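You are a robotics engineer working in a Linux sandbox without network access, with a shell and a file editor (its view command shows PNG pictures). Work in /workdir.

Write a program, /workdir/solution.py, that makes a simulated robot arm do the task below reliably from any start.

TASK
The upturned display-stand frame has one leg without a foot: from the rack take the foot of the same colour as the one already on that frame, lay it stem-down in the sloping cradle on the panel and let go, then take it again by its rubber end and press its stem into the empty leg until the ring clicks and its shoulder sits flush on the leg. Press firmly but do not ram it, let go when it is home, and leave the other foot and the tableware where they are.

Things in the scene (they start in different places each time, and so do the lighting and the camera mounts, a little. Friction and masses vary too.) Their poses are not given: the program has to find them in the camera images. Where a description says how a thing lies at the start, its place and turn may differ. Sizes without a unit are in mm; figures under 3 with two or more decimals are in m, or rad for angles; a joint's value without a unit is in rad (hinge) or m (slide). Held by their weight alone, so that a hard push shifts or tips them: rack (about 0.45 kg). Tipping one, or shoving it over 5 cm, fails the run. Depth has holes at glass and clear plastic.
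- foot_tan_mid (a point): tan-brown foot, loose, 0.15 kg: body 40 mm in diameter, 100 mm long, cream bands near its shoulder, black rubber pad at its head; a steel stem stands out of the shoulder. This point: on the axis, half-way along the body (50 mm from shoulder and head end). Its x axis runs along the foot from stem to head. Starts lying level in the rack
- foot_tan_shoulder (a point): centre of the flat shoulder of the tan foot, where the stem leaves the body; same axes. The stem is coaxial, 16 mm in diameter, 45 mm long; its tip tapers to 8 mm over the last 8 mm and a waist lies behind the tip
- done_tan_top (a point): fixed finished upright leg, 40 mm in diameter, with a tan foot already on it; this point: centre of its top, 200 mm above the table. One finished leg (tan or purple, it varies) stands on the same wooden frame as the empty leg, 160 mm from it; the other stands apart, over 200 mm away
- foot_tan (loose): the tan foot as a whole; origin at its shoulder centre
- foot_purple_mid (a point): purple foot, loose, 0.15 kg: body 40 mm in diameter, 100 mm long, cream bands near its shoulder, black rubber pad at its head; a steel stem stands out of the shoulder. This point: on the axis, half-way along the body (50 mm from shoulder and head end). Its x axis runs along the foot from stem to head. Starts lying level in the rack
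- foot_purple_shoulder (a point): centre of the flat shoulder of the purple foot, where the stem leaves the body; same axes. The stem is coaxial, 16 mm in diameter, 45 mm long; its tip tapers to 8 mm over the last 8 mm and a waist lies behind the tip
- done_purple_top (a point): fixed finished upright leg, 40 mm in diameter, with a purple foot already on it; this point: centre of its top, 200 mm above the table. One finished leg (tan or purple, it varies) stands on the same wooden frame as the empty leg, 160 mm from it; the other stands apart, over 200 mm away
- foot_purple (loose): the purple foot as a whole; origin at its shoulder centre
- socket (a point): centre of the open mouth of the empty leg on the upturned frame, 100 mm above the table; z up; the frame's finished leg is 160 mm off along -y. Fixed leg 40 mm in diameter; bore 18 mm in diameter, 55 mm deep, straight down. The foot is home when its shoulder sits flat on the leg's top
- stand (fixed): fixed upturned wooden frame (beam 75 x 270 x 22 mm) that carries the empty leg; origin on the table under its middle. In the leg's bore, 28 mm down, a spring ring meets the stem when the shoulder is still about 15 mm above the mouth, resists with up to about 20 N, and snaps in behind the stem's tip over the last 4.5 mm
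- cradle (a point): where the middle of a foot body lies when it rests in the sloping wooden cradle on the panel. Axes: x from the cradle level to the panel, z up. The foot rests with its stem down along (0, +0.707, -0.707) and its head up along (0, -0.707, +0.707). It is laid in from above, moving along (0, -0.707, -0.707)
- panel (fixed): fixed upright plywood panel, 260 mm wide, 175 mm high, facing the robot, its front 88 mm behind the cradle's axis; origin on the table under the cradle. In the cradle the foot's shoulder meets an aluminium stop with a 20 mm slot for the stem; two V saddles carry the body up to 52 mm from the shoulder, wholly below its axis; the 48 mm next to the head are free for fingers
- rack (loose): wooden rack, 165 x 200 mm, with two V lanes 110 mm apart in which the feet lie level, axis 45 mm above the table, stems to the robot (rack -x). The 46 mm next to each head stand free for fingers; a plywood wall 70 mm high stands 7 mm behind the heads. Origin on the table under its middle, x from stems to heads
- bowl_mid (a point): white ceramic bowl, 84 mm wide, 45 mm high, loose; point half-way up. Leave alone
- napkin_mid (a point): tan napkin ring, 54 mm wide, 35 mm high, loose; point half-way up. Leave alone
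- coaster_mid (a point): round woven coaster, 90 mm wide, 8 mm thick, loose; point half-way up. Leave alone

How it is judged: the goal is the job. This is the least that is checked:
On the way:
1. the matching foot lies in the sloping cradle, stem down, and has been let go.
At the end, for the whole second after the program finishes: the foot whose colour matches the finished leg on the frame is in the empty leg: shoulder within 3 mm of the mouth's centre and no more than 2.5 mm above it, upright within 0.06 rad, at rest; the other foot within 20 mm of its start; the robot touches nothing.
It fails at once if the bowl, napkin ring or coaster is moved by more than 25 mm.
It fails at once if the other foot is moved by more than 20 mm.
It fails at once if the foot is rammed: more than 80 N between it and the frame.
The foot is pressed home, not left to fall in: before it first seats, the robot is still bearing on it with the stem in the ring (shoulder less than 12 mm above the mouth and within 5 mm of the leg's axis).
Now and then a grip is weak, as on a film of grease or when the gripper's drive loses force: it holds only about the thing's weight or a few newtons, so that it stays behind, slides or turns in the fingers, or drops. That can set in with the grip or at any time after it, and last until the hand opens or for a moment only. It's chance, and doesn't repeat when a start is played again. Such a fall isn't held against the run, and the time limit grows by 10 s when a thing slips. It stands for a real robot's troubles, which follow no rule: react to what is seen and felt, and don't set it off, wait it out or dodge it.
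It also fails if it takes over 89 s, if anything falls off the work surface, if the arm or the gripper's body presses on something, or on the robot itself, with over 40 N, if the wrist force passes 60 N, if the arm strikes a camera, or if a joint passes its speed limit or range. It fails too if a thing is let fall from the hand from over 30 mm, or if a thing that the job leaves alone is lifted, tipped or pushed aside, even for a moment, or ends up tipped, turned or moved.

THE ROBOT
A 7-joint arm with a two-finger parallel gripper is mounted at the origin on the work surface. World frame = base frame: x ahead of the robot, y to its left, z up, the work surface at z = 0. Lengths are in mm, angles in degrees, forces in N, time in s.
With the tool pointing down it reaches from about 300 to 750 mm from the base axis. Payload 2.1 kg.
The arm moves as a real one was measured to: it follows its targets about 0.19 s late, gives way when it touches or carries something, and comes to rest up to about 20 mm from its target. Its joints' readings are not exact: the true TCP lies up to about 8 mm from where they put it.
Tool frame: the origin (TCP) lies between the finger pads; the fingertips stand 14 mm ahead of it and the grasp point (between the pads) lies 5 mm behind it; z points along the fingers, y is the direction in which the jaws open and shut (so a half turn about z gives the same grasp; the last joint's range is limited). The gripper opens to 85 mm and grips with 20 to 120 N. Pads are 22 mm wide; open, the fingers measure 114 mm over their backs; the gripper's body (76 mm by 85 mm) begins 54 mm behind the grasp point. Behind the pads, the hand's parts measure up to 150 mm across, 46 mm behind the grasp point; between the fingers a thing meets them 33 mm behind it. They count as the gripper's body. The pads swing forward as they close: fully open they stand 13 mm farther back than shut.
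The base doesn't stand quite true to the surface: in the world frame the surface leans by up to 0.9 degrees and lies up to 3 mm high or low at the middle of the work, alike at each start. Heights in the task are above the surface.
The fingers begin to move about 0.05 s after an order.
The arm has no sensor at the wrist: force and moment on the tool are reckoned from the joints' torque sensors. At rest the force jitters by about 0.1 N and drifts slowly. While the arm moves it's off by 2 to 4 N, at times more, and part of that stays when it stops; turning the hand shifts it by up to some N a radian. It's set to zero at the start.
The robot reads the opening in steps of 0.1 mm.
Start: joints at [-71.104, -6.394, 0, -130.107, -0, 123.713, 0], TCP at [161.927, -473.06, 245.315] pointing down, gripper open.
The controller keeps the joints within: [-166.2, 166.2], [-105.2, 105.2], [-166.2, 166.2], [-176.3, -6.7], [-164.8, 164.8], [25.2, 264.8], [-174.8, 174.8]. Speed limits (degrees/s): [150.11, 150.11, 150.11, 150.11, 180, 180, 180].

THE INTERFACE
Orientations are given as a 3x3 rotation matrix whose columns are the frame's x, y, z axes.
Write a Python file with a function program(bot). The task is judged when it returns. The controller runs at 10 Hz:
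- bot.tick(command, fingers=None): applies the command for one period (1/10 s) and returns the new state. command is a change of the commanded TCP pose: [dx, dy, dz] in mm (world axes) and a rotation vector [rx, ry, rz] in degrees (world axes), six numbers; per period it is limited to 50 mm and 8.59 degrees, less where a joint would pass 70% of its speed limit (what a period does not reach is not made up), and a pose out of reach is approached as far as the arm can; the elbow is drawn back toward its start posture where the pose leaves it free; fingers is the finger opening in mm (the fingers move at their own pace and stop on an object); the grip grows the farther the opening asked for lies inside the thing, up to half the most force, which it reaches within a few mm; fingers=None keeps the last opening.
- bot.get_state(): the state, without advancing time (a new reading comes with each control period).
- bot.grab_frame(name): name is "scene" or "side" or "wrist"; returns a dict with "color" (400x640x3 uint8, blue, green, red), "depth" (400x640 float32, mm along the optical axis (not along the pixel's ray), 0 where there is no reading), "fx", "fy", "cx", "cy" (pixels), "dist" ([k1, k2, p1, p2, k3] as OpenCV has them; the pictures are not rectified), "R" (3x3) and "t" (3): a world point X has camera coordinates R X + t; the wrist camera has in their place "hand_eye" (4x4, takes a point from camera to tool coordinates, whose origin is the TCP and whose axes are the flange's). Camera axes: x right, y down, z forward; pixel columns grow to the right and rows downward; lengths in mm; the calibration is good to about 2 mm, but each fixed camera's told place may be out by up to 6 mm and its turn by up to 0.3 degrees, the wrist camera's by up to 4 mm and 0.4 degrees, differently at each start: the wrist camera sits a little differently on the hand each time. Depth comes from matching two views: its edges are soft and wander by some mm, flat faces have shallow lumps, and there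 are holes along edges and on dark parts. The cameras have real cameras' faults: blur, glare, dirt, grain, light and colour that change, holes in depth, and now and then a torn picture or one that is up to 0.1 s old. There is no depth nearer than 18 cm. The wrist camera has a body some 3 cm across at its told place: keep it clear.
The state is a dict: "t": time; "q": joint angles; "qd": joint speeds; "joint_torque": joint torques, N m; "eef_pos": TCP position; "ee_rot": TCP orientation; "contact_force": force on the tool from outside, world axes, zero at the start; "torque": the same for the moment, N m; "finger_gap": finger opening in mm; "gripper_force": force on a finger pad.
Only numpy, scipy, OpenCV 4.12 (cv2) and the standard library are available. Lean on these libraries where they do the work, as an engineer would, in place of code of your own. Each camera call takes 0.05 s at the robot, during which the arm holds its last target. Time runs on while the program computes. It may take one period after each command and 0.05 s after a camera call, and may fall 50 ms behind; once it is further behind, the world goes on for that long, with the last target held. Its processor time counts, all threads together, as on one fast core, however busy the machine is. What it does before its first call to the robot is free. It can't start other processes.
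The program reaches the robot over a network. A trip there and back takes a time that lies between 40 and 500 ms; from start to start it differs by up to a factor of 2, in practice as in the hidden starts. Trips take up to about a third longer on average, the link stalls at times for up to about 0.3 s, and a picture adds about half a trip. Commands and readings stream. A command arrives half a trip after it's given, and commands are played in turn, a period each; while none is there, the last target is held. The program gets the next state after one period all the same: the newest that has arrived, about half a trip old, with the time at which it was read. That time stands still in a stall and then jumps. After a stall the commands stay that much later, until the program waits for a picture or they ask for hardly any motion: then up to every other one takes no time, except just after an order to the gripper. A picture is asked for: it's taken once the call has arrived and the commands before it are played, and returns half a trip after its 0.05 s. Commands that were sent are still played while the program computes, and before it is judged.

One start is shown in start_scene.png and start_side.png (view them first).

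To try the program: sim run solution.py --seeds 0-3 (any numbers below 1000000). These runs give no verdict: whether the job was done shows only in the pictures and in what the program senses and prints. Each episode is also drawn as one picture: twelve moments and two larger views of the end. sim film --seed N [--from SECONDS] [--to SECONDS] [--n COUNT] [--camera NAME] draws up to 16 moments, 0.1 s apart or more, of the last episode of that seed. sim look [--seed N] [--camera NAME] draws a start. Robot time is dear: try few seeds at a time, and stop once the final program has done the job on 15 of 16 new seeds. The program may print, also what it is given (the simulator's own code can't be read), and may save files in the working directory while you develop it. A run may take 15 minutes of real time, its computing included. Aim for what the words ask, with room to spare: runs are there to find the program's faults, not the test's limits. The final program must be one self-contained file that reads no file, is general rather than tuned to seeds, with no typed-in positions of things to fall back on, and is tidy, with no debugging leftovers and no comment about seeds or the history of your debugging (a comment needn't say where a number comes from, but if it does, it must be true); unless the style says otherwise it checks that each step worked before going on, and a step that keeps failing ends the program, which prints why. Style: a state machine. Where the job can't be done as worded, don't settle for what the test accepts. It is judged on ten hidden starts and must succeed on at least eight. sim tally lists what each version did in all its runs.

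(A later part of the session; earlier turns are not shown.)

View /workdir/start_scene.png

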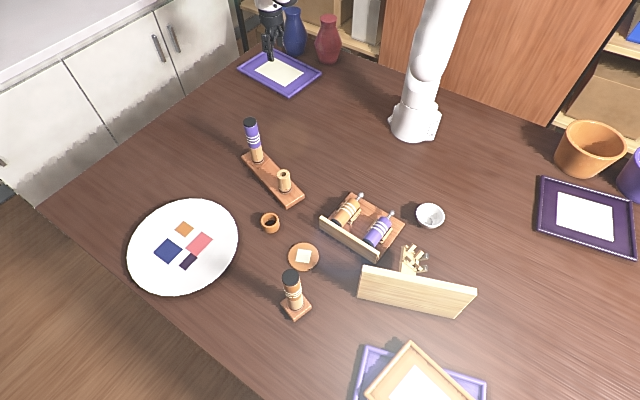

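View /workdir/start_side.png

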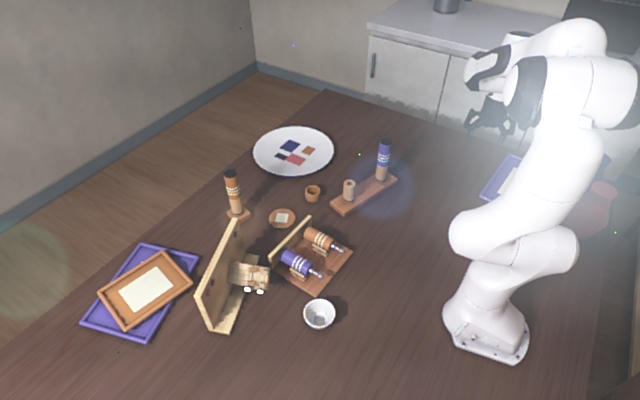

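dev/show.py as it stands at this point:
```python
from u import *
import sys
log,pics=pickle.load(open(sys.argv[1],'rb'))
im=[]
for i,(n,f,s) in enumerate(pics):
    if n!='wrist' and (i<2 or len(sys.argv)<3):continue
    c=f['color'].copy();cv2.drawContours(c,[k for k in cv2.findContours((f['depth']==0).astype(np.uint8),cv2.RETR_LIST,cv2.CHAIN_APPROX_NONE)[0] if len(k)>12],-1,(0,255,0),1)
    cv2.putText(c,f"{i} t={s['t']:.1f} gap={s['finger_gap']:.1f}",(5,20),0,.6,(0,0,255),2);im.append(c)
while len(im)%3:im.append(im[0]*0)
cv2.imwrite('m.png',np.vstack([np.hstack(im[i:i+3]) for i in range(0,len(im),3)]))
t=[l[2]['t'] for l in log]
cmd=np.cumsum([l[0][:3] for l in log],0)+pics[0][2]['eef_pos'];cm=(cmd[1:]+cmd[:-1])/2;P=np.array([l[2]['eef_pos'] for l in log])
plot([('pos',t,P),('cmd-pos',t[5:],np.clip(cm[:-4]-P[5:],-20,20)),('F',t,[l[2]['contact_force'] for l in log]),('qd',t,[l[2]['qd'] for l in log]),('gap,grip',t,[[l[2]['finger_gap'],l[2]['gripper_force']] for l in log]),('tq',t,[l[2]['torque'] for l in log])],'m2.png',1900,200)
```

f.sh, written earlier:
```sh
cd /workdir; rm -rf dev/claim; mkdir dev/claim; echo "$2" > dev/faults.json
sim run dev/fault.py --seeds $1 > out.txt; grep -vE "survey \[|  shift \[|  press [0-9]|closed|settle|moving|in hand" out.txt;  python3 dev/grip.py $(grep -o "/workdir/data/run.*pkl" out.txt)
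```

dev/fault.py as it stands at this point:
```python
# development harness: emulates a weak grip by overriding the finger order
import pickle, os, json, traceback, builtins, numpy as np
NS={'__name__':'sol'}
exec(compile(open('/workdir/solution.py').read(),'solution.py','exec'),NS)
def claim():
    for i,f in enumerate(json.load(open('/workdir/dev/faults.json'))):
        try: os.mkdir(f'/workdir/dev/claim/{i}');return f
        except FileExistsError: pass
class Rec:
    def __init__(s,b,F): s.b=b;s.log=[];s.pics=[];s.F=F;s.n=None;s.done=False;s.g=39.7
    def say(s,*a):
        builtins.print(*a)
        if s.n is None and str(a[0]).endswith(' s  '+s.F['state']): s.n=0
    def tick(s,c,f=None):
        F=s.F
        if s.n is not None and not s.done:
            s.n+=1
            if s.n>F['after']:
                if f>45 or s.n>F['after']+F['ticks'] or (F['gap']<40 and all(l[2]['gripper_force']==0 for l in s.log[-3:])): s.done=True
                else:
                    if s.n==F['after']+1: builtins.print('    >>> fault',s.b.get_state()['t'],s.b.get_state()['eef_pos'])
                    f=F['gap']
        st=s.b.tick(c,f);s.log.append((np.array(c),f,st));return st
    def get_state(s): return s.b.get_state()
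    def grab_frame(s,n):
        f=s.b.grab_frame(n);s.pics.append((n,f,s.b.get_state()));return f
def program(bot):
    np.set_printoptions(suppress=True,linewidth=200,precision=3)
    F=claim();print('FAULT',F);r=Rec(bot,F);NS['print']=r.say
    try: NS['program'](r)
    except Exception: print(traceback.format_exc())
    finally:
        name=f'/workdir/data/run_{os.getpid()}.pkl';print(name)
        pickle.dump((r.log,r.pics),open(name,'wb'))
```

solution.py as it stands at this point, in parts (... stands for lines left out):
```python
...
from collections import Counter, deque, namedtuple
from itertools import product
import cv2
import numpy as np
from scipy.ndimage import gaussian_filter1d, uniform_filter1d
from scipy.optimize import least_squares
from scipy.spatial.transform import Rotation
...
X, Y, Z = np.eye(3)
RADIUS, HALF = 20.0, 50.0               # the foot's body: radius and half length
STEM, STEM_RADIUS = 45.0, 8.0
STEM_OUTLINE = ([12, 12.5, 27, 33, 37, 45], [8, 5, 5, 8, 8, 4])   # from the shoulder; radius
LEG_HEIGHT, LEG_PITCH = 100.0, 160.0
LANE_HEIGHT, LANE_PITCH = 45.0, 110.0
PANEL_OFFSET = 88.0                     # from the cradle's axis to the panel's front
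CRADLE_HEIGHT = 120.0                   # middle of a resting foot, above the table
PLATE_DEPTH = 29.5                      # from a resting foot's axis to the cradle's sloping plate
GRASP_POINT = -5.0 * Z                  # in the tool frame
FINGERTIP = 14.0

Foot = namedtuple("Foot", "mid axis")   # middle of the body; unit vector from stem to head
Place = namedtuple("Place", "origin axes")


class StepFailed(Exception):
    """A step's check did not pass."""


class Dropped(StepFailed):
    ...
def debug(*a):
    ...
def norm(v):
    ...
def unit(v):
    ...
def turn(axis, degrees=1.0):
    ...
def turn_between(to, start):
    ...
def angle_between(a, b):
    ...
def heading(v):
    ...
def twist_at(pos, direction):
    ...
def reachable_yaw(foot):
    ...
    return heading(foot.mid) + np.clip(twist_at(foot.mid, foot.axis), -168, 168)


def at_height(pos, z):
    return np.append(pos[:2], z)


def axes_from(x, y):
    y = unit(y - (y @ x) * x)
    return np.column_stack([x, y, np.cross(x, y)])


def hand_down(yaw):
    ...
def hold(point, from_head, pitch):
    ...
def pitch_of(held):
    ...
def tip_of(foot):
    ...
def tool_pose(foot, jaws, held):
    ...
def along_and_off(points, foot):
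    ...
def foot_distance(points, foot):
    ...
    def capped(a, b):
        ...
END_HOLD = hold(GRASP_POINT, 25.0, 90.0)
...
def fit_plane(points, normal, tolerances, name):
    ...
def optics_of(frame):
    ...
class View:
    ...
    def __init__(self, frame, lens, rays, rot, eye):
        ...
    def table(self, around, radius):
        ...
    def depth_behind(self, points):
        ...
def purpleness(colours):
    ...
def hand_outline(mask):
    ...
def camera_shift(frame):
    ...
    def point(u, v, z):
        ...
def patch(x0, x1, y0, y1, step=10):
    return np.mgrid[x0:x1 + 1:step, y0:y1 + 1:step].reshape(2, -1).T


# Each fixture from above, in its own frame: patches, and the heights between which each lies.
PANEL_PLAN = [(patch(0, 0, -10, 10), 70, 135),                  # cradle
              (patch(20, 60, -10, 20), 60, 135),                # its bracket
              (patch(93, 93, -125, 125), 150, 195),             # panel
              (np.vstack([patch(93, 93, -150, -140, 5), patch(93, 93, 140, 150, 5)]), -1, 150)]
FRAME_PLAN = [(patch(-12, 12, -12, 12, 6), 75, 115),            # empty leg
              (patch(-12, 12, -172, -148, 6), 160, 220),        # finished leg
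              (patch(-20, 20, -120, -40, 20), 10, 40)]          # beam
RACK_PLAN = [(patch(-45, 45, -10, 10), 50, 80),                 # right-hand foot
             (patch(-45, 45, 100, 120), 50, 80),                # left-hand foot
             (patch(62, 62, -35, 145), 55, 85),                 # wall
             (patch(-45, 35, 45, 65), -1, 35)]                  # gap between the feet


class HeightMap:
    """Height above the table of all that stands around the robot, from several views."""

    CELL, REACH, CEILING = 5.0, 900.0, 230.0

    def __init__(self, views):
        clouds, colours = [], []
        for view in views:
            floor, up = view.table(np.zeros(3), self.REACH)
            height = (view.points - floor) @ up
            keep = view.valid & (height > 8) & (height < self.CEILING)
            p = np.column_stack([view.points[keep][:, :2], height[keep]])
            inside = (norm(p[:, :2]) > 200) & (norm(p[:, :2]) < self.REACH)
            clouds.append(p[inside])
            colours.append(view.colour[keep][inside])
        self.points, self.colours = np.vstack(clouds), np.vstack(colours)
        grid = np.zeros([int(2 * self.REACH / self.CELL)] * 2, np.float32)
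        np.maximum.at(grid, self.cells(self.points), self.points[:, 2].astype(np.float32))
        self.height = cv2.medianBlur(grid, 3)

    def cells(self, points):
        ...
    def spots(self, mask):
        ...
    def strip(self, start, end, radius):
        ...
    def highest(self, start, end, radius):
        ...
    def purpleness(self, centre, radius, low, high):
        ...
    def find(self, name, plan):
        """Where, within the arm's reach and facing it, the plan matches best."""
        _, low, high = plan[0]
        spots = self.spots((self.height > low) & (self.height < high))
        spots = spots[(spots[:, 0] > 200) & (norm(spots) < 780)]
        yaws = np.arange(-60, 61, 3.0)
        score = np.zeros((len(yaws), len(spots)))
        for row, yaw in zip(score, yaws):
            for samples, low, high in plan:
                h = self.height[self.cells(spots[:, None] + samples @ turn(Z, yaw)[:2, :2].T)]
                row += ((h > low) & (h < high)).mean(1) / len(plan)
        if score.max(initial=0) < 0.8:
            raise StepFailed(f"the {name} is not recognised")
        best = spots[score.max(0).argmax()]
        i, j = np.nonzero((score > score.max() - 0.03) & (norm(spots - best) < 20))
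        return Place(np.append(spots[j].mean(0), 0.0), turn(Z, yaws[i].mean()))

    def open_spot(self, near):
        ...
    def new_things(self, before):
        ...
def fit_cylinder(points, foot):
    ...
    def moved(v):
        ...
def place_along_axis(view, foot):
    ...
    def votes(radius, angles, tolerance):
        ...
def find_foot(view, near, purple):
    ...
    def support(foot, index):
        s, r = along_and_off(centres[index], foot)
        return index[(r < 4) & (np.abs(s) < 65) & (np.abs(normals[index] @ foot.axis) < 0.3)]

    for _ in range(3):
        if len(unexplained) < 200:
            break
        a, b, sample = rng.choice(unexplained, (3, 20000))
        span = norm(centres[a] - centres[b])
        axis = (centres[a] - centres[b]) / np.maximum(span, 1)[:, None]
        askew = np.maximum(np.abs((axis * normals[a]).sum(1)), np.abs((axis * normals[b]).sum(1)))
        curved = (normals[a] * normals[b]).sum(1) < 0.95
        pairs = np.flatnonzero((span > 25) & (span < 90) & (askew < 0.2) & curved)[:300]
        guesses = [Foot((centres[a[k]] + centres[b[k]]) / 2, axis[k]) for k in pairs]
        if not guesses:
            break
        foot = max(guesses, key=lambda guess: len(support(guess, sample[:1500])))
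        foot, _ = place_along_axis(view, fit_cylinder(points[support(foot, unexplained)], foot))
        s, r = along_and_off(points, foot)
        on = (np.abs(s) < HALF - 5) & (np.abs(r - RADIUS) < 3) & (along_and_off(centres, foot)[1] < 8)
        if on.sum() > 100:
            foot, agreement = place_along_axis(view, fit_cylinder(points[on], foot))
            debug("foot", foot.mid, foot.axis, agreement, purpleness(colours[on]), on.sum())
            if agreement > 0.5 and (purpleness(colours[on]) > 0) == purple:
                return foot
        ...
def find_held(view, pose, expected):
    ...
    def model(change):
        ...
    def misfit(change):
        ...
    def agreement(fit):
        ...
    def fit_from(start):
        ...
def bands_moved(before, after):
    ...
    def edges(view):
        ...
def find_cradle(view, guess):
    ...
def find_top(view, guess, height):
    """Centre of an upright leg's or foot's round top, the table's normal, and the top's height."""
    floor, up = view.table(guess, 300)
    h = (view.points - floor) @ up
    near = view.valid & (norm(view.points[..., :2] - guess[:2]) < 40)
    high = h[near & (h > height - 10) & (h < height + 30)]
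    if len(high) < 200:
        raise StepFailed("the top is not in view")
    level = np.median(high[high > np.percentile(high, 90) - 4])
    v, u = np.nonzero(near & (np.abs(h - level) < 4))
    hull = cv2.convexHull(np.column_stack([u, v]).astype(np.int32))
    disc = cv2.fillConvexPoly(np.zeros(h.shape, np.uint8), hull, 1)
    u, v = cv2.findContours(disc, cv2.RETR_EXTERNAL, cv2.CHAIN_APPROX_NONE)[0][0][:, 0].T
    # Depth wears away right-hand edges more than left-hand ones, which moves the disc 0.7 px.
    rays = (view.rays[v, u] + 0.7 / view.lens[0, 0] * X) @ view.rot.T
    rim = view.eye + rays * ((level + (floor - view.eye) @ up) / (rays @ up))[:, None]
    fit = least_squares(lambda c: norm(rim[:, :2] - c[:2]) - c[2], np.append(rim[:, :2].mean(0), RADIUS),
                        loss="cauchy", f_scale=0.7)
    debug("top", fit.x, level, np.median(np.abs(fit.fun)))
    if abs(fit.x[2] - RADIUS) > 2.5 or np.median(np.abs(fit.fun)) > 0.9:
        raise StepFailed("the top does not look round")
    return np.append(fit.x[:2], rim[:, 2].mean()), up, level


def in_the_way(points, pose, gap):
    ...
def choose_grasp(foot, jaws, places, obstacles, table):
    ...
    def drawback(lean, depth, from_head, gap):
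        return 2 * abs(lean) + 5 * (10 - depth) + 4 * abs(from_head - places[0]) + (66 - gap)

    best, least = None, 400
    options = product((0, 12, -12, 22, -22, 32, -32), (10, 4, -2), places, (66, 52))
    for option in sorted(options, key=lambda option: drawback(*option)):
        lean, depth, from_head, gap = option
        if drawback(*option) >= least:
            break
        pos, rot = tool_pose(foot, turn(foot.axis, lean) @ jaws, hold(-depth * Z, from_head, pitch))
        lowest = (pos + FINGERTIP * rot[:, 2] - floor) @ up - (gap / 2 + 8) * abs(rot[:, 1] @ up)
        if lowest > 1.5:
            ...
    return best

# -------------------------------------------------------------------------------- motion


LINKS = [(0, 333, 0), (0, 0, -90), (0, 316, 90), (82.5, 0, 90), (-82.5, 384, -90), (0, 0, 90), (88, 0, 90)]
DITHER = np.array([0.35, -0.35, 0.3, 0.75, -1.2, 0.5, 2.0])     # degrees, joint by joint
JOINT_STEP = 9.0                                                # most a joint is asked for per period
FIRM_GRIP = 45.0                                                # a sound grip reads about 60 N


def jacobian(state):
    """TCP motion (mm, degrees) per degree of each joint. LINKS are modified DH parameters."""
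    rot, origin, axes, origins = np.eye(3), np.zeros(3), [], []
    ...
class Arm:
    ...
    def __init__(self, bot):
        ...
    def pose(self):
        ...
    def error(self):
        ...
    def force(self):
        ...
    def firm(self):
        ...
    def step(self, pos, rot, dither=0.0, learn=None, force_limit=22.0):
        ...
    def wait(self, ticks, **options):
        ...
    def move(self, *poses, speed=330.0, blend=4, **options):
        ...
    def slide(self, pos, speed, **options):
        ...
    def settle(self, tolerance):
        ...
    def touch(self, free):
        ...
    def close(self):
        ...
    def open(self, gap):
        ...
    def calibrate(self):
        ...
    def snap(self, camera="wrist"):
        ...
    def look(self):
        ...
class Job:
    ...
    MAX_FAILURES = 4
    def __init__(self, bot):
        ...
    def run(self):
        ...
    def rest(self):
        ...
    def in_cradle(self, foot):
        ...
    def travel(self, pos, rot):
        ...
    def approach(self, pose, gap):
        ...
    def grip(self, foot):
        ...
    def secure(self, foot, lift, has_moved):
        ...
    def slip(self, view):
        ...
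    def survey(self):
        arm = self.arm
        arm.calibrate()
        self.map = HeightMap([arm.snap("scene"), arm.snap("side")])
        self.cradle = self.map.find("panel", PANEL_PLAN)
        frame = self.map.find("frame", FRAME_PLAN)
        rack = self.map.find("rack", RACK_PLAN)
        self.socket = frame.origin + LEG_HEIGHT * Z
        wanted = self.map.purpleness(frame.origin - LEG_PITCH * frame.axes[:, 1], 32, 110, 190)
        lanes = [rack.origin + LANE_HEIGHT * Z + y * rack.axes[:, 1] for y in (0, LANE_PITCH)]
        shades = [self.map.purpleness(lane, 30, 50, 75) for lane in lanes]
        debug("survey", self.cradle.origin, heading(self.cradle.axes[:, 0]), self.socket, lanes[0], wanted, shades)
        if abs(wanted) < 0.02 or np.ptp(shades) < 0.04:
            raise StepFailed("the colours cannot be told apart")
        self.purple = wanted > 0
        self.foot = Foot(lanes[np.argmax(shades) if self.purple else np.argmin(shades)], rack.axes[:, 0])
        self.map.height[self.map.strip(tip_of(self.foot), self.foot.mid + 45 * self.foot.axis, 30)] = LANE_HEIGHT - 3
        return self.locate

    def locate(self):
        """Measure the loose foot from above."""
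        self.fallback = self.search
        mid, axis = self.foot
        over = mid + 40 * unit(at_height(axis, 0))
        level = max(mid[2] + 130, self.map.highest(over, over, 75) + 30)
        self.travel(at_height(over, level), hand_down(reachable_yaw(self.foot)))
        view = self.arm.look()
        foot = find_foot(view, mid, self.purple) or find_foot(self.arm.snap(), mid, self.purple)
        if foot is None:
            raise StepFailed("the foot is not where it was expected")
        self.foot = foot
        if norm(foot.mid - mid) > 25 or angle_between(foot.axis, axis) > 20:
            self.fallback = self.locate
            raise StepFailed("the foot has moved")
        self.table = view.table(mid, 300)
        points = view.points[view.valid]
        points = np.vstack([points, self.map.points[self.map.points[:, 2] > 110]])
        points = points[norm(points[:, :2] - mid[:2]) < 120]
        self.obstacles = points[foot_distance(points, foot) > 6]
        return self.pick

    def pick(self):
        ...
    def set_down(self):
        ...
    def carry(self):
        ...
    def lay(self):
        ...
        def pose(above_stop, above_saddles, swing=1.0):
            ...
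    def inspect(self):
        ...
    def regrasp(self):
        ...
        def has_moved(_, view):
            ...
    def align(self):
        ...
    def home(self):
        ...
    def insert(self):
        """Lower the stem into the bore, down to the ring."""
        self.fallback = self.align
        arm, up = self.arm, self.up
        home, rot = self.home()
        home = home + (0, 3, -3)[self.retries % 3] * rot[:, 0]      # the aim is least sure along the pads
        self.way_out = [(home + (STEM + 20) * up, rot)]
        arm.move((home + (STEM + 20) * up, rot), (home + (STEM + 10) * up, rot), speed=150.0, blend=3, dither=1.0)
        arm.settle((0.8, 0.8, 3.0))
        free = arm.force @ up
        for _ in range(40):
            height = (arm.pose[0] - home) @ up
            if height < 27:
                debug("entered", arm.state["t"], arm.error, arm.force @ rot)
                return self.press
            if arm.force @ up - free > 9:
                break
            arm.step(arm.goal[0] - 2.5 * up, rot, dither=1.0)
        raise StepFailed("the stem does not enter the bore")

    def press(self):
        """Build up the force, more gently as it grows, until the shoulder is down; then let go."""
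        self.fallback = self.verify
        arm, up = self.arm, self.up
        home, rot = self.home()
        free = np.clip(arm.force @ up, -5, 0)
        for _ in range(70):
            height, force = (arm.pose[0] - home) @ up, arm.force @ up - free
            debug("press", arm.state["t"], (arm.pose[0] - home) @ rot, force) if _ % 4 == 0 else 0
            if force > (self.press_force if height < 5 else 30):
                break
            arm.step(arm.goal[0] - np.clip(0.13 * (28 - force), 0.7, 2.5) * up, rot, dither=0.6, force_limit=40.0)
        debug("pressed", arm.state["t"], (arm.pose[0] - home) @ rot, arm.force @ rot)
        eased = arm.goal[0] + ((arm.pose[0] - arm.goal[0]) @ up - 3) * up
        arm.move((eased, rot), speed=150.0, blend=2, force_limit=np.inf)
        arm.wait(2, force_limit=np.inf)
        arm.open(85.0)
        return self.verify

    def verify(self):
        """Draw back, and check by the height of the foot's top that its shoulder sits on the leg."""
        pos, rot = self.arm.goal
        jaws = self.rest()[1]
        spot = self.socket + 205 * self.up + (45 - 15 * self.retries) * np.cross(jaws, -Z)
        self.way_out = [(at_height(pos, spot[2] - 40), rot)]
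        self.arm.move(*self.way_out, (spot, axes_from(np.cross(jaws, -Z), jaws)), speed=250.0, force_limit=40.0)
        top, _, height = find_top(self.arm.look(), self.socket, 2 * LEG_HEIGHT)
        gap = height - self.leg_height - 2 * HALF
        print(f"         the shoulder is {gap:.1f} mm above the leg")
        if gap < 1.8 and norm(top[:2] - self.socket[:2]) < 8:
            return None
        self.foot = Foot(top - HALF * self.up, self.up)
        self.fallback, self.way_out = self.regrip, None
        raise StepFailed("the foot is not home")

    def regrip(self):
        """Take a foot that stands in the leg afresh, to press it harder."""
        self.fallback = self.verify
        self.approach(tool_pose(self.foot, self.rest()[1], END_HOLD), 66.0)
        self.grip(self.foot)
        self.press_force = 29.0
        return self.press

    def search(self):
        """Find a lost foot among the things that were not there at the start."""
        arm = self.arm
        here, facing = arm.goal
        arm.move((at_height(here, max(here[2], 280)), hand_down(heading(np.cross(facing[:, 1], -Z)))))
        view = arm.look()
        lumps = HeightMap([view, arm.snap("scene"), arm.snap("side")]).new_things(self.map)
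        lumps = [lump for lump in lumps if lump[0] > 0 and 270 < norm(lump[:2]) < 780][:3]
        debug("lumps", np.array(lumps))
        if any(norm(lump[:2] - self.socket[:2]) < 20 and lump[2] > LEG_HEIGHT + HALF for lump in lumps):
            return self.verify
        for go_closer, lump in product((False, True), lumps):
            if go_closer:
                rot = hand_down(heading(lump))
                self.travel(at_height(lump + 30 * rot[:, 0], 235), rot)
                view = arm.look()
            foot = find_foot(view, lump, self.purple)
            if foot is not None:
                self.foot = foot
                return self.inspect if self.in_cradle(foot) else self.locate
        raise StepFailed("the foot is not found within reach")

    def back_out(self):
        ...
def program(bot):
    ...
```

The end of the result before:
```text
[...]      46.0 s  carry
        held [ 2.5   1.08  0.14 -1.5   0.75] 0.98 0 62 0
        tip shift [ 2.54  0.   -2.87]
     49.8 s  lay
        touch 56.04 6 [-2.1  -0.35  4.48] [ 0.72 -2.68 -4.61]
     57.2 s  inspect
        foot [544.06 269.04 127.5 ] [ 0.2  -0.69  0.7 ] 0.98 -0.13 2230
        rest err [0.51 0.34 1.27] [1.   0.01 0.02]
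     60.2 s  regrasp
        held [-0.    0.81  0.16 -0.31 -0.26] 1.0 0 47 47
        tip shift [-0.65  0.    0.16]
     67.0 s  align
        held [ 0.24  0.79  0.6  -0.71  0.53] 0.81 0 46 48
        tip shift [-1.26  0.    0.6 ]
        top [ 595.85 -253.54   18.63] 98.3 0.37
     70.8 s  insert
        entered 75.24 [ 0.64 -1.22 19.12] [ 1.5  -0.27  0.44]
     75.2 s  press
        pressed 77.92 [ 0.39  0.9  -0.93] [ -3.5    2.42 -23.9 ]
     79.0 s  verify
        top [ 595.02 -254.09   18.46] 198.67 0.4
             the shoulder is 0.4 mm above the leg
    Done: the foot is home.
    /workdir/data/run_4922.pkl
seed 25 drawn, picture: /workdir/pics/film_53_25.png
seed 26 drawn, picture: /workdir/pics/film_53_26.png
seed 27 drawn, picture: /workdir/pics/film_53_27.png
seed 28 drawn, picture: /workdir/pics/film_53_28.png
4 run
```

```bash
cd /workdir; python3 dev/show.py data/run_4920.pkl all
```

View /workdir/pics/film_53_26.png

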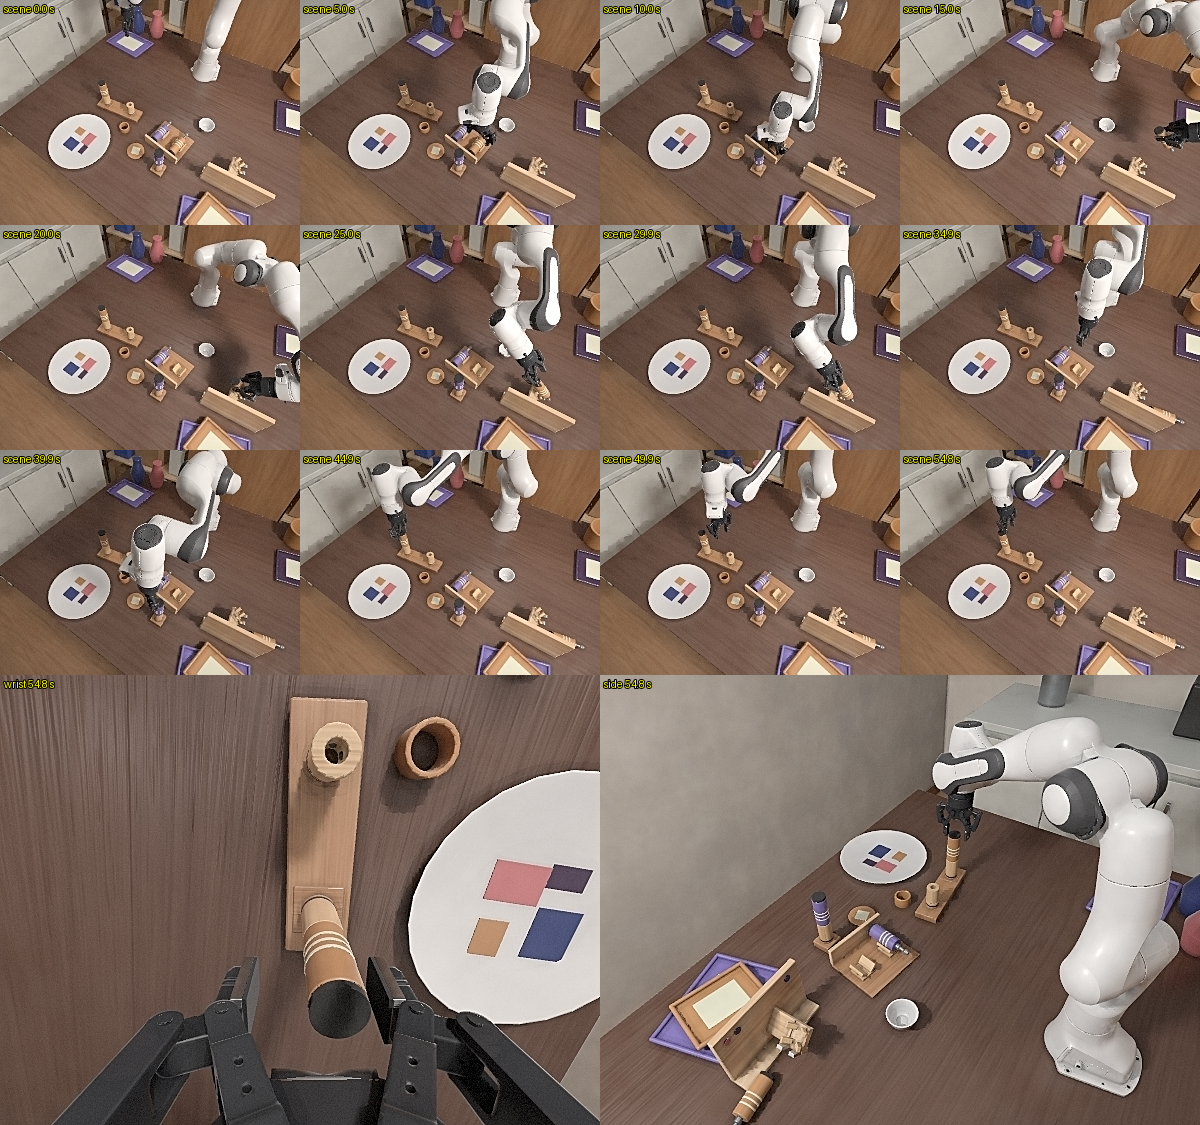

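```bash
cd /workdir; python3 - <<'E'
import re
s=open('solution.py').read()
def rep(a,b):
    global s
    assert s.count(a)==1,(s.count(a),a)
    s=s.replace(a,b)
def between(a,b,new):
    global s
    i=s.index(a);j=s.index(b,i)
    s=s[:i]+new+s[j:]
rep("self.foot.mid + 45 * self.foot.axis, 30)]","self.foot.mid + 20 * self.foot.axis, 30)]")
rep('''            if agreement > 0.5 and (purpleness(colours[on]) > 0) == purple:
''','''            lying = foot.mid[2] > RADIUS - 6 and abs(foot.axis[2]) < 0.95        # unlike a leg or a beam
            other_colour = purpleness(colours[on]) * (1 if purple else -1) < -0.04
            if agreement > 0.5 and lying and not other_colour:
''')
rep("FINGERTIP = 14.0\n","FINGERTIP = 14.0\nRING_DEPTH = 28.0\nREACH = 785.0                           # of the TCP from the base's axis, pointing down near the table\n")
rep('''def axes_from(''','''def drawn_in(pos):
    """The place itself, or one nearer the base if it is too far out to look from."""
    return np.append(pos[:2] * min(1, (REACH - 45) / norm(pos[:2])), pos[2])


def axes_from(''')
rep("CELL, REACH, CEILING =","CELL, EXTENT, CEILING =")
s=s.replace("self.REACH","self.EXTENT")
rep("(norm(spots) < 780)","(norm(spots) < REACH)")
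rep("        if lowest > 1.5:","        if lowest > 1.5 and norm((pos - 200 * rot[:, 2])[:2]) < REACH:")
rep("over = mid + 40 * unit(at_height(axis, 0))","over = drawn_in(mid + 40 * unit(at_height(axis, 0)))")
rep("at_height(lump + 30 * rot[:, 0], 235)","at_height(drawn_in(lump + 30 * rot[:, 0]), 235)")
rep("270 < norm(lump[:2]) < 780]","270 < norm(lump[:2]) < REACH + 70]")
rep("            if foot is not None:\n                self.foot = foot\n                return self.inspect","            if foot is not None and norm(foot.mid[:2] - lump[:2]) < 60:\n                self.foot = foot\n                return self.inspect")
rep("self.socket[:2]) < 20 and lump[2]","self.socket[:2]) < 35 and lump[2]")
rep("near = view.valid & (norm(view.points[..., :2] - guess[:2]) < 40)","near = view.valid & (norm(view.points[..., :2] - guess[:2]) < 55)")
rep("JOINT_STEP = 9.0 ","JOINT_STEP = 8.0 ")
rep('''        self.foot = Foot(top - HALF * self.up, self.up)
''','''        axis = unit(top - self.socket + RING_DEPTH * self.up)      # on the ring it can lean by its waist
        self.foot = Foot(top - HALF * axis, axis)
''')
rep('''to press it harder."""''','''set it upright, and press it harder."""''')
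rep('''        self.press_force = 29.0
''','''        home, rot = self.home()
        self.arm.move((home + 20 * self.up, rot), speed=30.0, dither=1.0)
        self.arm.settle((1.5, 1.5, 4.0))
        self.press_force = 29.0
''')
rep("self.approach(tool_pose(self.foot, self.rest()[1], END_HOLD), 66.0)\n        self.grip(self.foot)","self.approach(tool_pose(self.foot, self.rest()[1], END_HOLD), 70.0)\n        self.grip(self.foot)")
open('solution.py','w').write(s)
E
bash dev/f.sh 26-29 '[{"state":"align","after":1,"ticks":8,"gap":48},{"state":"insert","after":18,"ticks":8,"gap":48},{"state":"carry","after":8,"ticks":999,"gap":39.92},{"state":"carry","after":4,"ticks":8,"gap":48}]'
```

```text
seed 26: ran (62.34 s, 1.97 s of it while the program computed)
  peaks (forces smoothed over 0.04 s; joint_speed as a share of its limit): {'wrist_N': 33.77, 'joint_speed': 0.51}
  printed:
    FAULT {'state': 'insert', 'after': 18, 'ticks': 8, 'gap': 48}
      0.0 s  survey
      1.4 s  locate
        foot [587.72 110.64  48.61] [ 0.99 -0.14  0.  ] 0.95 -0.13 3597
      5.4 s  pick
        grasp (0, 10, 30, 66) 12
             the grip did not hold
        bands 0.99 0.99 -1
     12.7 s  carry
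        cradle [540.84 390.25   9.86] 0.49 2093 3.68
        held [-0.32  0.2  -0.12 -2.48  0.1 ] 1.0 0 67 0
        tip shift [-0.17  0.   -5.16]
     16.9 s  lay
        touch 21.47 6 [-0.26  0.5   3.93] [ 3.16  0.95 -1.98]
     22.5 s  inspect
        foot [541.09 390.   127.28] [ 0.05 -0.71  0.71] 0.98 -0.15 2406
        rest err [-0.91  0.13  2.75] [1.   0.   0.01]
     26.3 s  regrasp
        held [-0.29  0.75 -0.21 -1.64 -0.33] 1.0 0 37 50
        tip shift [-3.71  0.   -0.22]
     32.5 s  align
        held [-0.03 -0.3   0.37 -2.   -1.49] 0.74 0 41 46
        tip shift [-4.21  0.    0.34]
        top [ 531.65 -212.51   18.76] 99.77 0.38
     36.4 s  insert
        >>> fault 38.7333 [ 538.622 -207.839  222.742]
             insert failed: the foot slipped out of the fingers
     40.0 s  back_out
     40.8 s  search
        lumps [[ 529.85 -222.62  188.58]]
     43.3 s  verify
        top [ 518.61 -235.2    18.74] 213.16 0.36
             the shoulder is 13.4 mm above the leg
             verify failed: the foot is not home
     45.1 s  back_out
     45.1 s  regrip
     53.2 s  press
        pressed 57.54 [-0.57 -1.97  2.58] [ -3.84   6.35 -27.34]
     58.7 s  verify
        top [ 531.7  -213.2    18.62] 199.82 0.35
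             the shoulder is 0.1 mm above the leg
    Done: the foot is home.
    /workdir/data/run_11380.pkl
seed 27: ran (82.08 s, 1.69 s of it while the program computed)
  peaks (forces smoothed over 0.04 s; joint_speed as a share of its limit): {'wrist_N': 27.96, 'joint_speed': 0.49}
  printed:
    FAULT {'state': 'align', 'after': 1, 'ticks': 8, 'gap': 48}
      0.0 s  survey
      1.1 s  locate
        foot [550.36 186.98  48.13] [ 1.   -0.07 -0.  ] 0.95 -0.09 4108
      5.0 s  pick
        grasp (0, 10, 30, 66) 4
        bands 0.99 0.99 -1
     10.9 s  carry
        cradle [548.83 372.15   8.3 ] 5.37 2171 14.43
        held [ 0.26  0.19 -0.08 -2.25  1.5 ] 0.98 0 57 0
        tip shift [ 0.35  0.   -4.57]
     15.2 s  lay
        touch 20.12 6 [-1.6  -0.8   3.61] [ 3.15  1.88 -1.43]
     21.2 s  inspect
        foot [548.7  376.19 126.84] [ 0.16 -0.7   0.7 ] 0.93 -0.13 2140
        rest err [-0.05 -0.22  2.01] [1.   0.03 0.01]
     24.4 s  regrasp
        held [-0.78  0.05  0.21 -0.39 -0.45] 1.0 0 49 49
        tip shift [-1.6   0.    0.22]
     30.3 s  align
        >>> fault 30.5 [548.451 378.835 158.646]
             align failed: the foot slipped out of the fingers
     31.8 s  back_out
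     32.3 s  search
        lumps [[519.42 523.75  20.  ]
     [525.15  60.77  40.19]
     [500.   605.    20.  ]]
        foot [537.83  75.82  48.8 ] [ 1.   -0.07 -0.  ] 0.92 0.12 1790
        foot [558.73  75.64  30.11] [ 0.97 -0.23 -0.06] 0.05 -0.03 177
        foot [519.29 514.02  27.03] [ 0.27 -0.96 -0.  ] 0.96 -0.14 2252
     38.8 s  locate
        foot [516.7  515.9   27.64] [ 0.26 -0.96 -0.  ] 0.93 -0.15 3191
     42.4 s  pick
        grasp (0, 4, 30, 66) 261
        grasp (0, 4, 30, 52) 58
             the grip did not hold
        bands 0.99 0.99 0
     49.5 s  carry
        held [ 0.19  0.84 -0.13 -1.2  -0.37] 0.99 0 67 0
        tip shift [ 0.21  0.   -2.53]
     52.4 s  lay
        touch 56.65 5 [-1.05  0.53  4.57] [ 3.48  1.24 -4.14]
     57.7 s  inspect
        foot [549.09 376.64 127.03] [ 0.16 -0.7   0.7 ] 0.94 -0.13 2234
        rest err [-0.15 -0.72  1.63] [1.   0.02 0.02]
     60.5 s  regrasp
        held [-0.12  0.07  0.21 -0.88 -0.37] 1.0 0 49 45
        tip shift [-1.98  0.    0.21]
     66.3 s  align
        held [-0.04  0.3   0.32 -1.21 -0.37] 0.99 0 50 43
        tip shift [-2.59  0.    0.32]
        top [ 541.41 -154.42   18.57] 99.68 0.4
     70.0 s  insert
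        entered 74.76 [ 0.55 -0.84 19.18] [-0.08 -0.9  -0.13]
     74.8 s  press
        pressed 77.26 [ 0.38  0.96 -3.01] [ -2.23   4.25 -25.26]
     78.4 s  verify
        top [ 541.19 -155.19   18.88] 199.85 0.36
             the shoulder is 0.2 mm above the leg
    Done: the foot is home.
    /workdir/data/run_11383.pkl
seed 28: ran (60.9 s, 2.08 s of it while the program computed)
  peaks (forces smoothed over 0.04 s; joint_speed as a share of its limit): {'wrist_N': 26.56, 'joint_speed': 0.63}
  printed:
    FAULT {'state': 'carry', 'after': 8, 'ticks': 999, 'gap': 39.92}
      0.0 s  survey
      1.4 s  locate
        foot [ 559.83 -107.46   49.32] [ 1.   -0.08 -0.01] 0.95 -0.04 4146
      5.0 s  pick
        grasp (0, 10, 30, 66) 5
        bands 1.0 1.0 -1
     10.4 s  carry
        >>> fault 11.275 [ 585.804 -111.035  105.863]
             carry failed: the foot slipped out of the fingers
     12.9 s  back_out
     13.6 s  search
        lumps [[533.3  177.23  20.  ]]
        foot [535.46 164.7   26.11] [ 0.82 -0.57  0.  ] 0.6 -0.12 831
     16.5 s  locate
        foot [533.49 161.27  26.35] [ 0.84 -0.55 -0.01] 0.92 -0.08 3733
     19.2 s  pick
        grasp (0, 4, 30, 66) 57
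        bands 1.0 1.0 0
     25.3 s  carry
        cradle [542.71 270.63   7.66] 0.53 1986 17.38
        held [ 2.56  0.87 -0.12 -1.07  0.79] 1.0 0 63 0
        tip shift [ 2.58  0.   -2.27]
     28.8 s  lay
        touch 33.73 6 [0.51 0.86 3.63] [ 0.38  0.6  -2.66]
     34.8 s  inspect
        foot [543.75 269.69 126.75] [ 0.21 -0.68  0.7 ] 0.98 -0.12 2249
        rest err [0.33 0.11 1.62] [1.   0.01 0.01]
     37.9 s  regrasp
        held [-0.07  0.85 -0.41 -0.33  0.17] 1.0 0 50 49
        tip shift [-0.75  0.   -0.4 ]
     44.5 s  align
        held [ 0.1   0.86  0.55 -0.7   0.33] 0.82 0 51 47
        tip shift [-1.36  0.    0.55]
        top [ 595.62 -253.88   18.69] 98.6 0.23
     48.3 s  insert
        entered 53.22 [ 0.81 -1.02 19.76] [ 2.05 -0.42  0.21]
     53.2 s  press
        pressed 55.99 [-0.02  1.08 -0.21] [ -2.21   3.39 -23.94]
     57.2 s  verify
        top [ 595.01 -254.02   18.6 ] 198.7 0.26
             the shoulder is 0.1 mm above the leg
    Done: the foot is home.
    /workdir/data/run_11384.pkl
seed 29: ran (61.35 s, 1.96 s of it while the program computed)
  peaks (forces smoothed over 0.04 s; joint_speed as a share of its limit): {'wrist_N': 26.76, 'joint_speed': 0.62}
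  printed:
    FAULT {'state': 'carry', 'after': 4, 'ticks': 8, 'gap': 48}
      0.0 s  survey
      1.2 s  locate
        foot [594.84 -17.92  48.11] [ 0.99 -0.15 -0.01] 0.98 -0.16 4034
      5.1 s  pick
        grasp (0, 10, 30, 66) 11
        bands 0.96 0.96 -1
     10.9 s  carry
        >>> fault 11.2917 [619.138 -21.096  55.716]
             carry failed: the foot slipped out of the fingers
     12.7 s  back_out
     13.3 s  search
        lumps [[596.33  -4.41  41.91]]
        foot [599.84 -18.78  49.19] [ 0.99 -0.16 -0.01] 0.98 -0.16 2560
     19.0 s  locate
        foot [601.3  -18.79  49.22] [ 0.99 -0.15 -0.01] 0.98 -0.13 3739
     21.1 s  pick
        grasp (0, 10, 30, 66) 4
        bands 0.95 0.95 -1
     26.9 s  carry
        cradle [452.92 282.17   5.48] 2.61 2175 22.89
        held [-1.44  0.59 -0.07 -1.95 -0.72] 0.99 0 69 0
        tip shift [-1.33  0.   -4.08]
     30.7 s  lay
        touch 35.44 3 [-4.13  0.72  4.19] [ 2.57 -2.62 -3.  ]
     36.5 s  inspect
        foot [453.41 285.33 126.47] [ 0.27 -0.67  0.7 ] 0.97 -0.15 2587
        rest err [ 1.95 -0.18  0.5 ] [1.   0.02 0.03]
     39.1 s  regrasp
        held [-0.09  0.12  0.38 -0.73  0.1 ] 1.0 0 50 46
        tip shift [-1.62  0.    0.38]
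     45.4 s  align
        held [ 0.13  0.12  0.09 -1.31  0.2 ] 0.87 0 48 49
        tip shift [-2.62  0.    0.08]
        top [ 532.46 -231.76   18.73] 99.86 0.37
     49.1 s  insert
        entered 53.84 [ 0.68 -0.78 19.77] [ 0.7  -2.8   0.46]
     53.8 s  press
        pressed 56.64 [-0.23  0.4  -2.17] [ -5.06   2.11 -24.12]
     57.7 s  verify
        top [ 532.58 -231.29   18.77] 200.07 0.26
             the shoulder is 0.2 mm above the leg
    Done: the foot is home.
    /workdir/data/run_11389.pkl
seed 26 drawn, picture: /workdir/pics/film_57_26.png
seed 27 drawn, picture: /workdir/pics/film_57_27.png
seed 28 drawn, picture: /workdir/pics/film_57_28.png
seed 29 drawn, picture: /workdir/pics/film_57_29.png
4 run
```

```bash
cd /workdir; python3 - <<'E'
s=open('dev/fault.py').read()
s=s.replace("f=F['gap']\n","f=F['gap'] if s.n<=F['after']+F.get('first',999) else F['then']\n")
s=s.replace("(F['gap']<40 and all(l[2]['gripper_force']==0 for l in s.log[-3:]))","(F['gap']<40.1 and all(l[2]['gripper_force']==0 for l in s.log[-4:]))")
open('dev/fault.py','w').write(s)
E
bash dev/f.sh 30-33 '[{"state":"carry","after":27,"ticks":999,"gap":39.95,"first":2,"then":39.88},{"state":"carry","after":27,"ticks":999,"gap":39.92,"first":3,"then":39.89},{"state":"carry","after":26,"ticks":999,"gap":40.0,"first":1,"then":39.87},{"state":"align","after":2,"ticks":999,"gap":39.95,"first":2,"then":39.88}]' | grep -vE "  foot \[|grasp \(|bands|top \[|drawn"
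```

```text
seed 30: ran (64.2 s, 1.69 s of it while the program computed)
  peaks (forces smoothed over 0.04 s; joint_speed as a share of its limit): {'wrist_N': 28.44, 'joint_speed': 0.55}
  printed:
    FAULT {'state': 'carry', 'after': 26, 'ticks': 999, 'gap': 40.0, 'first': 1, 'then': 39.87}
      0.0 s  survey
      0.9 s  locate
      4.3 s  pick
      9.8 s  carry
        >>> fault 12.3583 [373.89  209.486 228.598]
             carry failed: the foot slipped out of the fingers
     13.6 s  back_out
     14.1 s  search
        lumps [[312.1  281.88  20.  ]]
     16.8 s  locate
     21.3 s  pick
     27.1 s  carry
        cradle [431.01 290.76   6.45] 0.08 1905 3.08
        held [ 2.69  0.45 -0.13  0.27 -0.19] 0.85 0 61 0
        tip shift [2.69 0.   0.42]
     32.2 s  lay
        touch 38.62 6 [-1.02 -0.06  3.83] [ 0.31 -1.11 -3.94]
     39.6 s  inspect
        rest err [-0.11  1.42 -0.32] [1.   0.   0.01]
     42.3 s  regrasp
        held [-0.07  0.14 -0.19 -0.96 -0.48] 0.92 0 51 45
        tip shift [-2.08  0.   -0.2 ]
     48.6 s  align
        held [ 0.03 -0.6   0.18 -1.53 -1.63] 0.82 0 45 49
        tip shift [-3.16  0.    0.15]
     52.3 s  insert
        entered 56.98 [ 0.51  0.02 17.83] [-0.56 -0.36  1.91]
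     57.0 s  press
        pressed 59.47 [ 0.41 -0.5  -1.71] [ -3.82   4.56 -23.  ]
     60.5 s  verify
             the shoulder is 0.1 mm above the leg
    Done: the foot is home.
    /workdir/data/run_17772.pkl
seed 31: ran (54.46 s, 1.43 s of it while the program computed)
  peaks (forces smoothed over 0.04 s; joint_speed as a share of its limit): {'wrist_N': 23.85, 'joint_speed': 0.6}
  printed:
    FAULT {'state': 'align', 'after': 2, 'ticks': 999, 'gap': 39.95, 'first': 2, 'then': 39.88}
      0.0 s  survey
      1.5 s  locate
      4.9 s  pick
     11.1 s  carry
        cradle [493.07 300.89   7.91] 8.21 2121 23.31
        held [ 0.38  0.43 -0.05 -1.43  1.06] 1.0 0 58 0
        tip shift [ 0.43  0.   -2.91]
     14.9 s  lay
        touch 21.55 6 [-2.66 -1.4   5.41] [-1.26 -1.63 -3.19]
     22.8 s  inspect
        rest err [ 1.52 -0.46  0.91] [1.   0.01 0.02]
     25.5 s  regrasp
        held [ 0.1   1.02  0.04 -1.17  0.82] 1.0 0 56 43
        tip shift [-2.35  0.    0.03]
     33.2 s  align
        >>> fault 33.45 [493.709 310.593 162.125]
        held [ 23.04   1.6   40.   -30.85   0.12] 0.49 0 29 40
             align failed: the foot's place in the hand is unclear
     37.2 s  back_out
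     37.2 s  align
        held [ 0.05  1.52 -0.12 13.68 -0.3 ] 1.0 0 31 0
        tip shift [28.43  0.   -3.68]
             the foot has shifted in the fingers
             align failed: the foot does not hang upright
     39.3 s  back_out
     39.3 s  align
        held [ 0.04  1.33 -0.02  0.55 -0.37] 1.0 0 28 0
        tip shift [ 1.14  0.   -0.3 ]
     41.6 s  insert
        entered 46.28 [ 8.69 -2.16 17.87] [0.86 0.68 1.04]
     46.3 s  press
        pressed 49.45 [-0.27 -0.19  3.05] [ -7.23   2.41 -21.8 ]
     50.6 s  verify
             the shoulder is -0.4 mm above the leg
    Done: the foot is home.
    /workdir/data/run_17778.pkl
seed 32: ran (50.9 s, 1.84 s of it while the program computed)
  peaks (forces smoothed over 0.04 s; joint_speed as a share of its limit): {'wrist_N': 29.18, 'joint_speed': 0.57}
  printed:
    FAULT {'state': 'carry', 'after': 27, 'ticks': 999, 'gap': 39.95, 'first': 2, 'then': 39.88}
      0.0 s  survey
      1.1 s  locate
      4.4 s  pick
             the grip did not hold
             the grip did not hold
     12.6 s  carry
        >>> fault 15.3083 [476.293 143.248 228.766]
        cradle [591.26 181.8    5.64] -4.85 2097 22.26
        held [-7.21  0.69 13.06 60.26  0.32] 0.97 0 56 48
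        tip shift [ 51.48   0.   116.62]
             the foot has shifted in the fingers
             carry failed: the foot does not lie at the cradle's slope
     16.4 s  back_out
     16.4 s  carry
        held [-2.79  0.39 -0.02 31.04 -0.38] 0.95 0 52 49
        tip shift [65.07  0.   17.91]
             the foot has shifted in the fingers
     19.4 s  lay
        touch 25.01 4 [-1.03 -1.68 -0.19] [-0.62  1.57  0.7 ]
     26.1 s  inspect
        rest err [0.   1.42 0.6 ] [1.   0.   0.01]
     27.5 s  regrasp
        held [-0.2   0.34  0.28 -0.61 -0.7 ] 1.0 0 49 48
        tip shift [-1.46  0.    0.27]
     35.7 s  align
        held [-0.01  0.56  0.54 -0.99 -0.09] 1.0 0 49 48
        tip shift [-2.08  0.    0.52]
     39.1 s  insert
        entered 43.82 [ 0.41 -0.39 21.48] [ 1.57 -0.7   1.09]
     43.8 s  press
        pressed 46.22 [ 0.25  0.03 -1.64] [ -3.08   1.93 -23.09]
     47.3 s  verify
             the shoulder is 0.2 mm above the leg
    Done: the foot is home.
    /workdir/data/run_17776.pkl
seed 33: ran (53.28 s, 1.94 s of it while the program computed)
  peaks (forces smoothed over 0.04 s; joint_speed as a share of its limit): {'wrist_N': 28.98, 'joint_speed': 0.48}
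  printed:
    FAULT {'state': 'carry', 'after': 27, 'ticks': 999, 'gap': 39.92, 'first': 3, 'then': 39.89}
      0.0 s  survey
      1.0 s  locate
      4.5 s  pick
     10.6 s  carry
        >>> fault 13.3083 [399.567 279.265 222.856]
        cradle [498.33 369.34   7.86] 4.92 2222 9.33
        held [-0.07  0.01 11.28 55.1  -0.17] 0.99 0 60 41
        tip shift [ 49.47   0.   107.94]
             the foot has shifted in the fingers
             carry failed: the foot does not lie at the cradle's slope
     15.3 s  back_out
     15.3 s  carry
        held [-4.88  0.9  -0.46 35.88 -0.03] 1.0 0 54 42
        tip shift [67.8   0.   22.27]
             the foot has shifted in the fingers
     18.1 s  lay
        touch 25.82 6 [ 3.01 -2.37  2.81] [ 0.84 -0.17  0.35]
     26.8 s  inspect
        rest err [0.16 1.52 1.5 ] [1.   0.   0.01]
     28.2 s  regrasp
        held [-0.19  0.57  0.1  -1.24 -0.02] 1.0 0 53 43
        tip shift [-2.74  0.    0.08]
     35.5 s  align
        held [  5.67  -0.64  33.87 -18.64  -2.5 ] 0.59 0 54 45
             align failed: the foot's place in the hand is unclear
     39.4 s  back_out
     39.4 s  align
        held [-0.1   0.26  0.46 -1.79 -0.54] 0.82 0 55 48
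        tip shift [-3.79  0.    0.41]
     41.3 s  insert
        entered 46.04 [ 0.75 -0.57 18.52] [ 0.04 -2.86  0.83]
     46.0 s  press
        pressed 48.66 [ 0.54  0.11 -2.52] [ -3.78   5.18 -23.67]
     49.8 s  verify
             the shoulder is 0.2 mm above the leg
    Done: the foot is home.
    /workdir/data/run_17775.pkl
4 run
```

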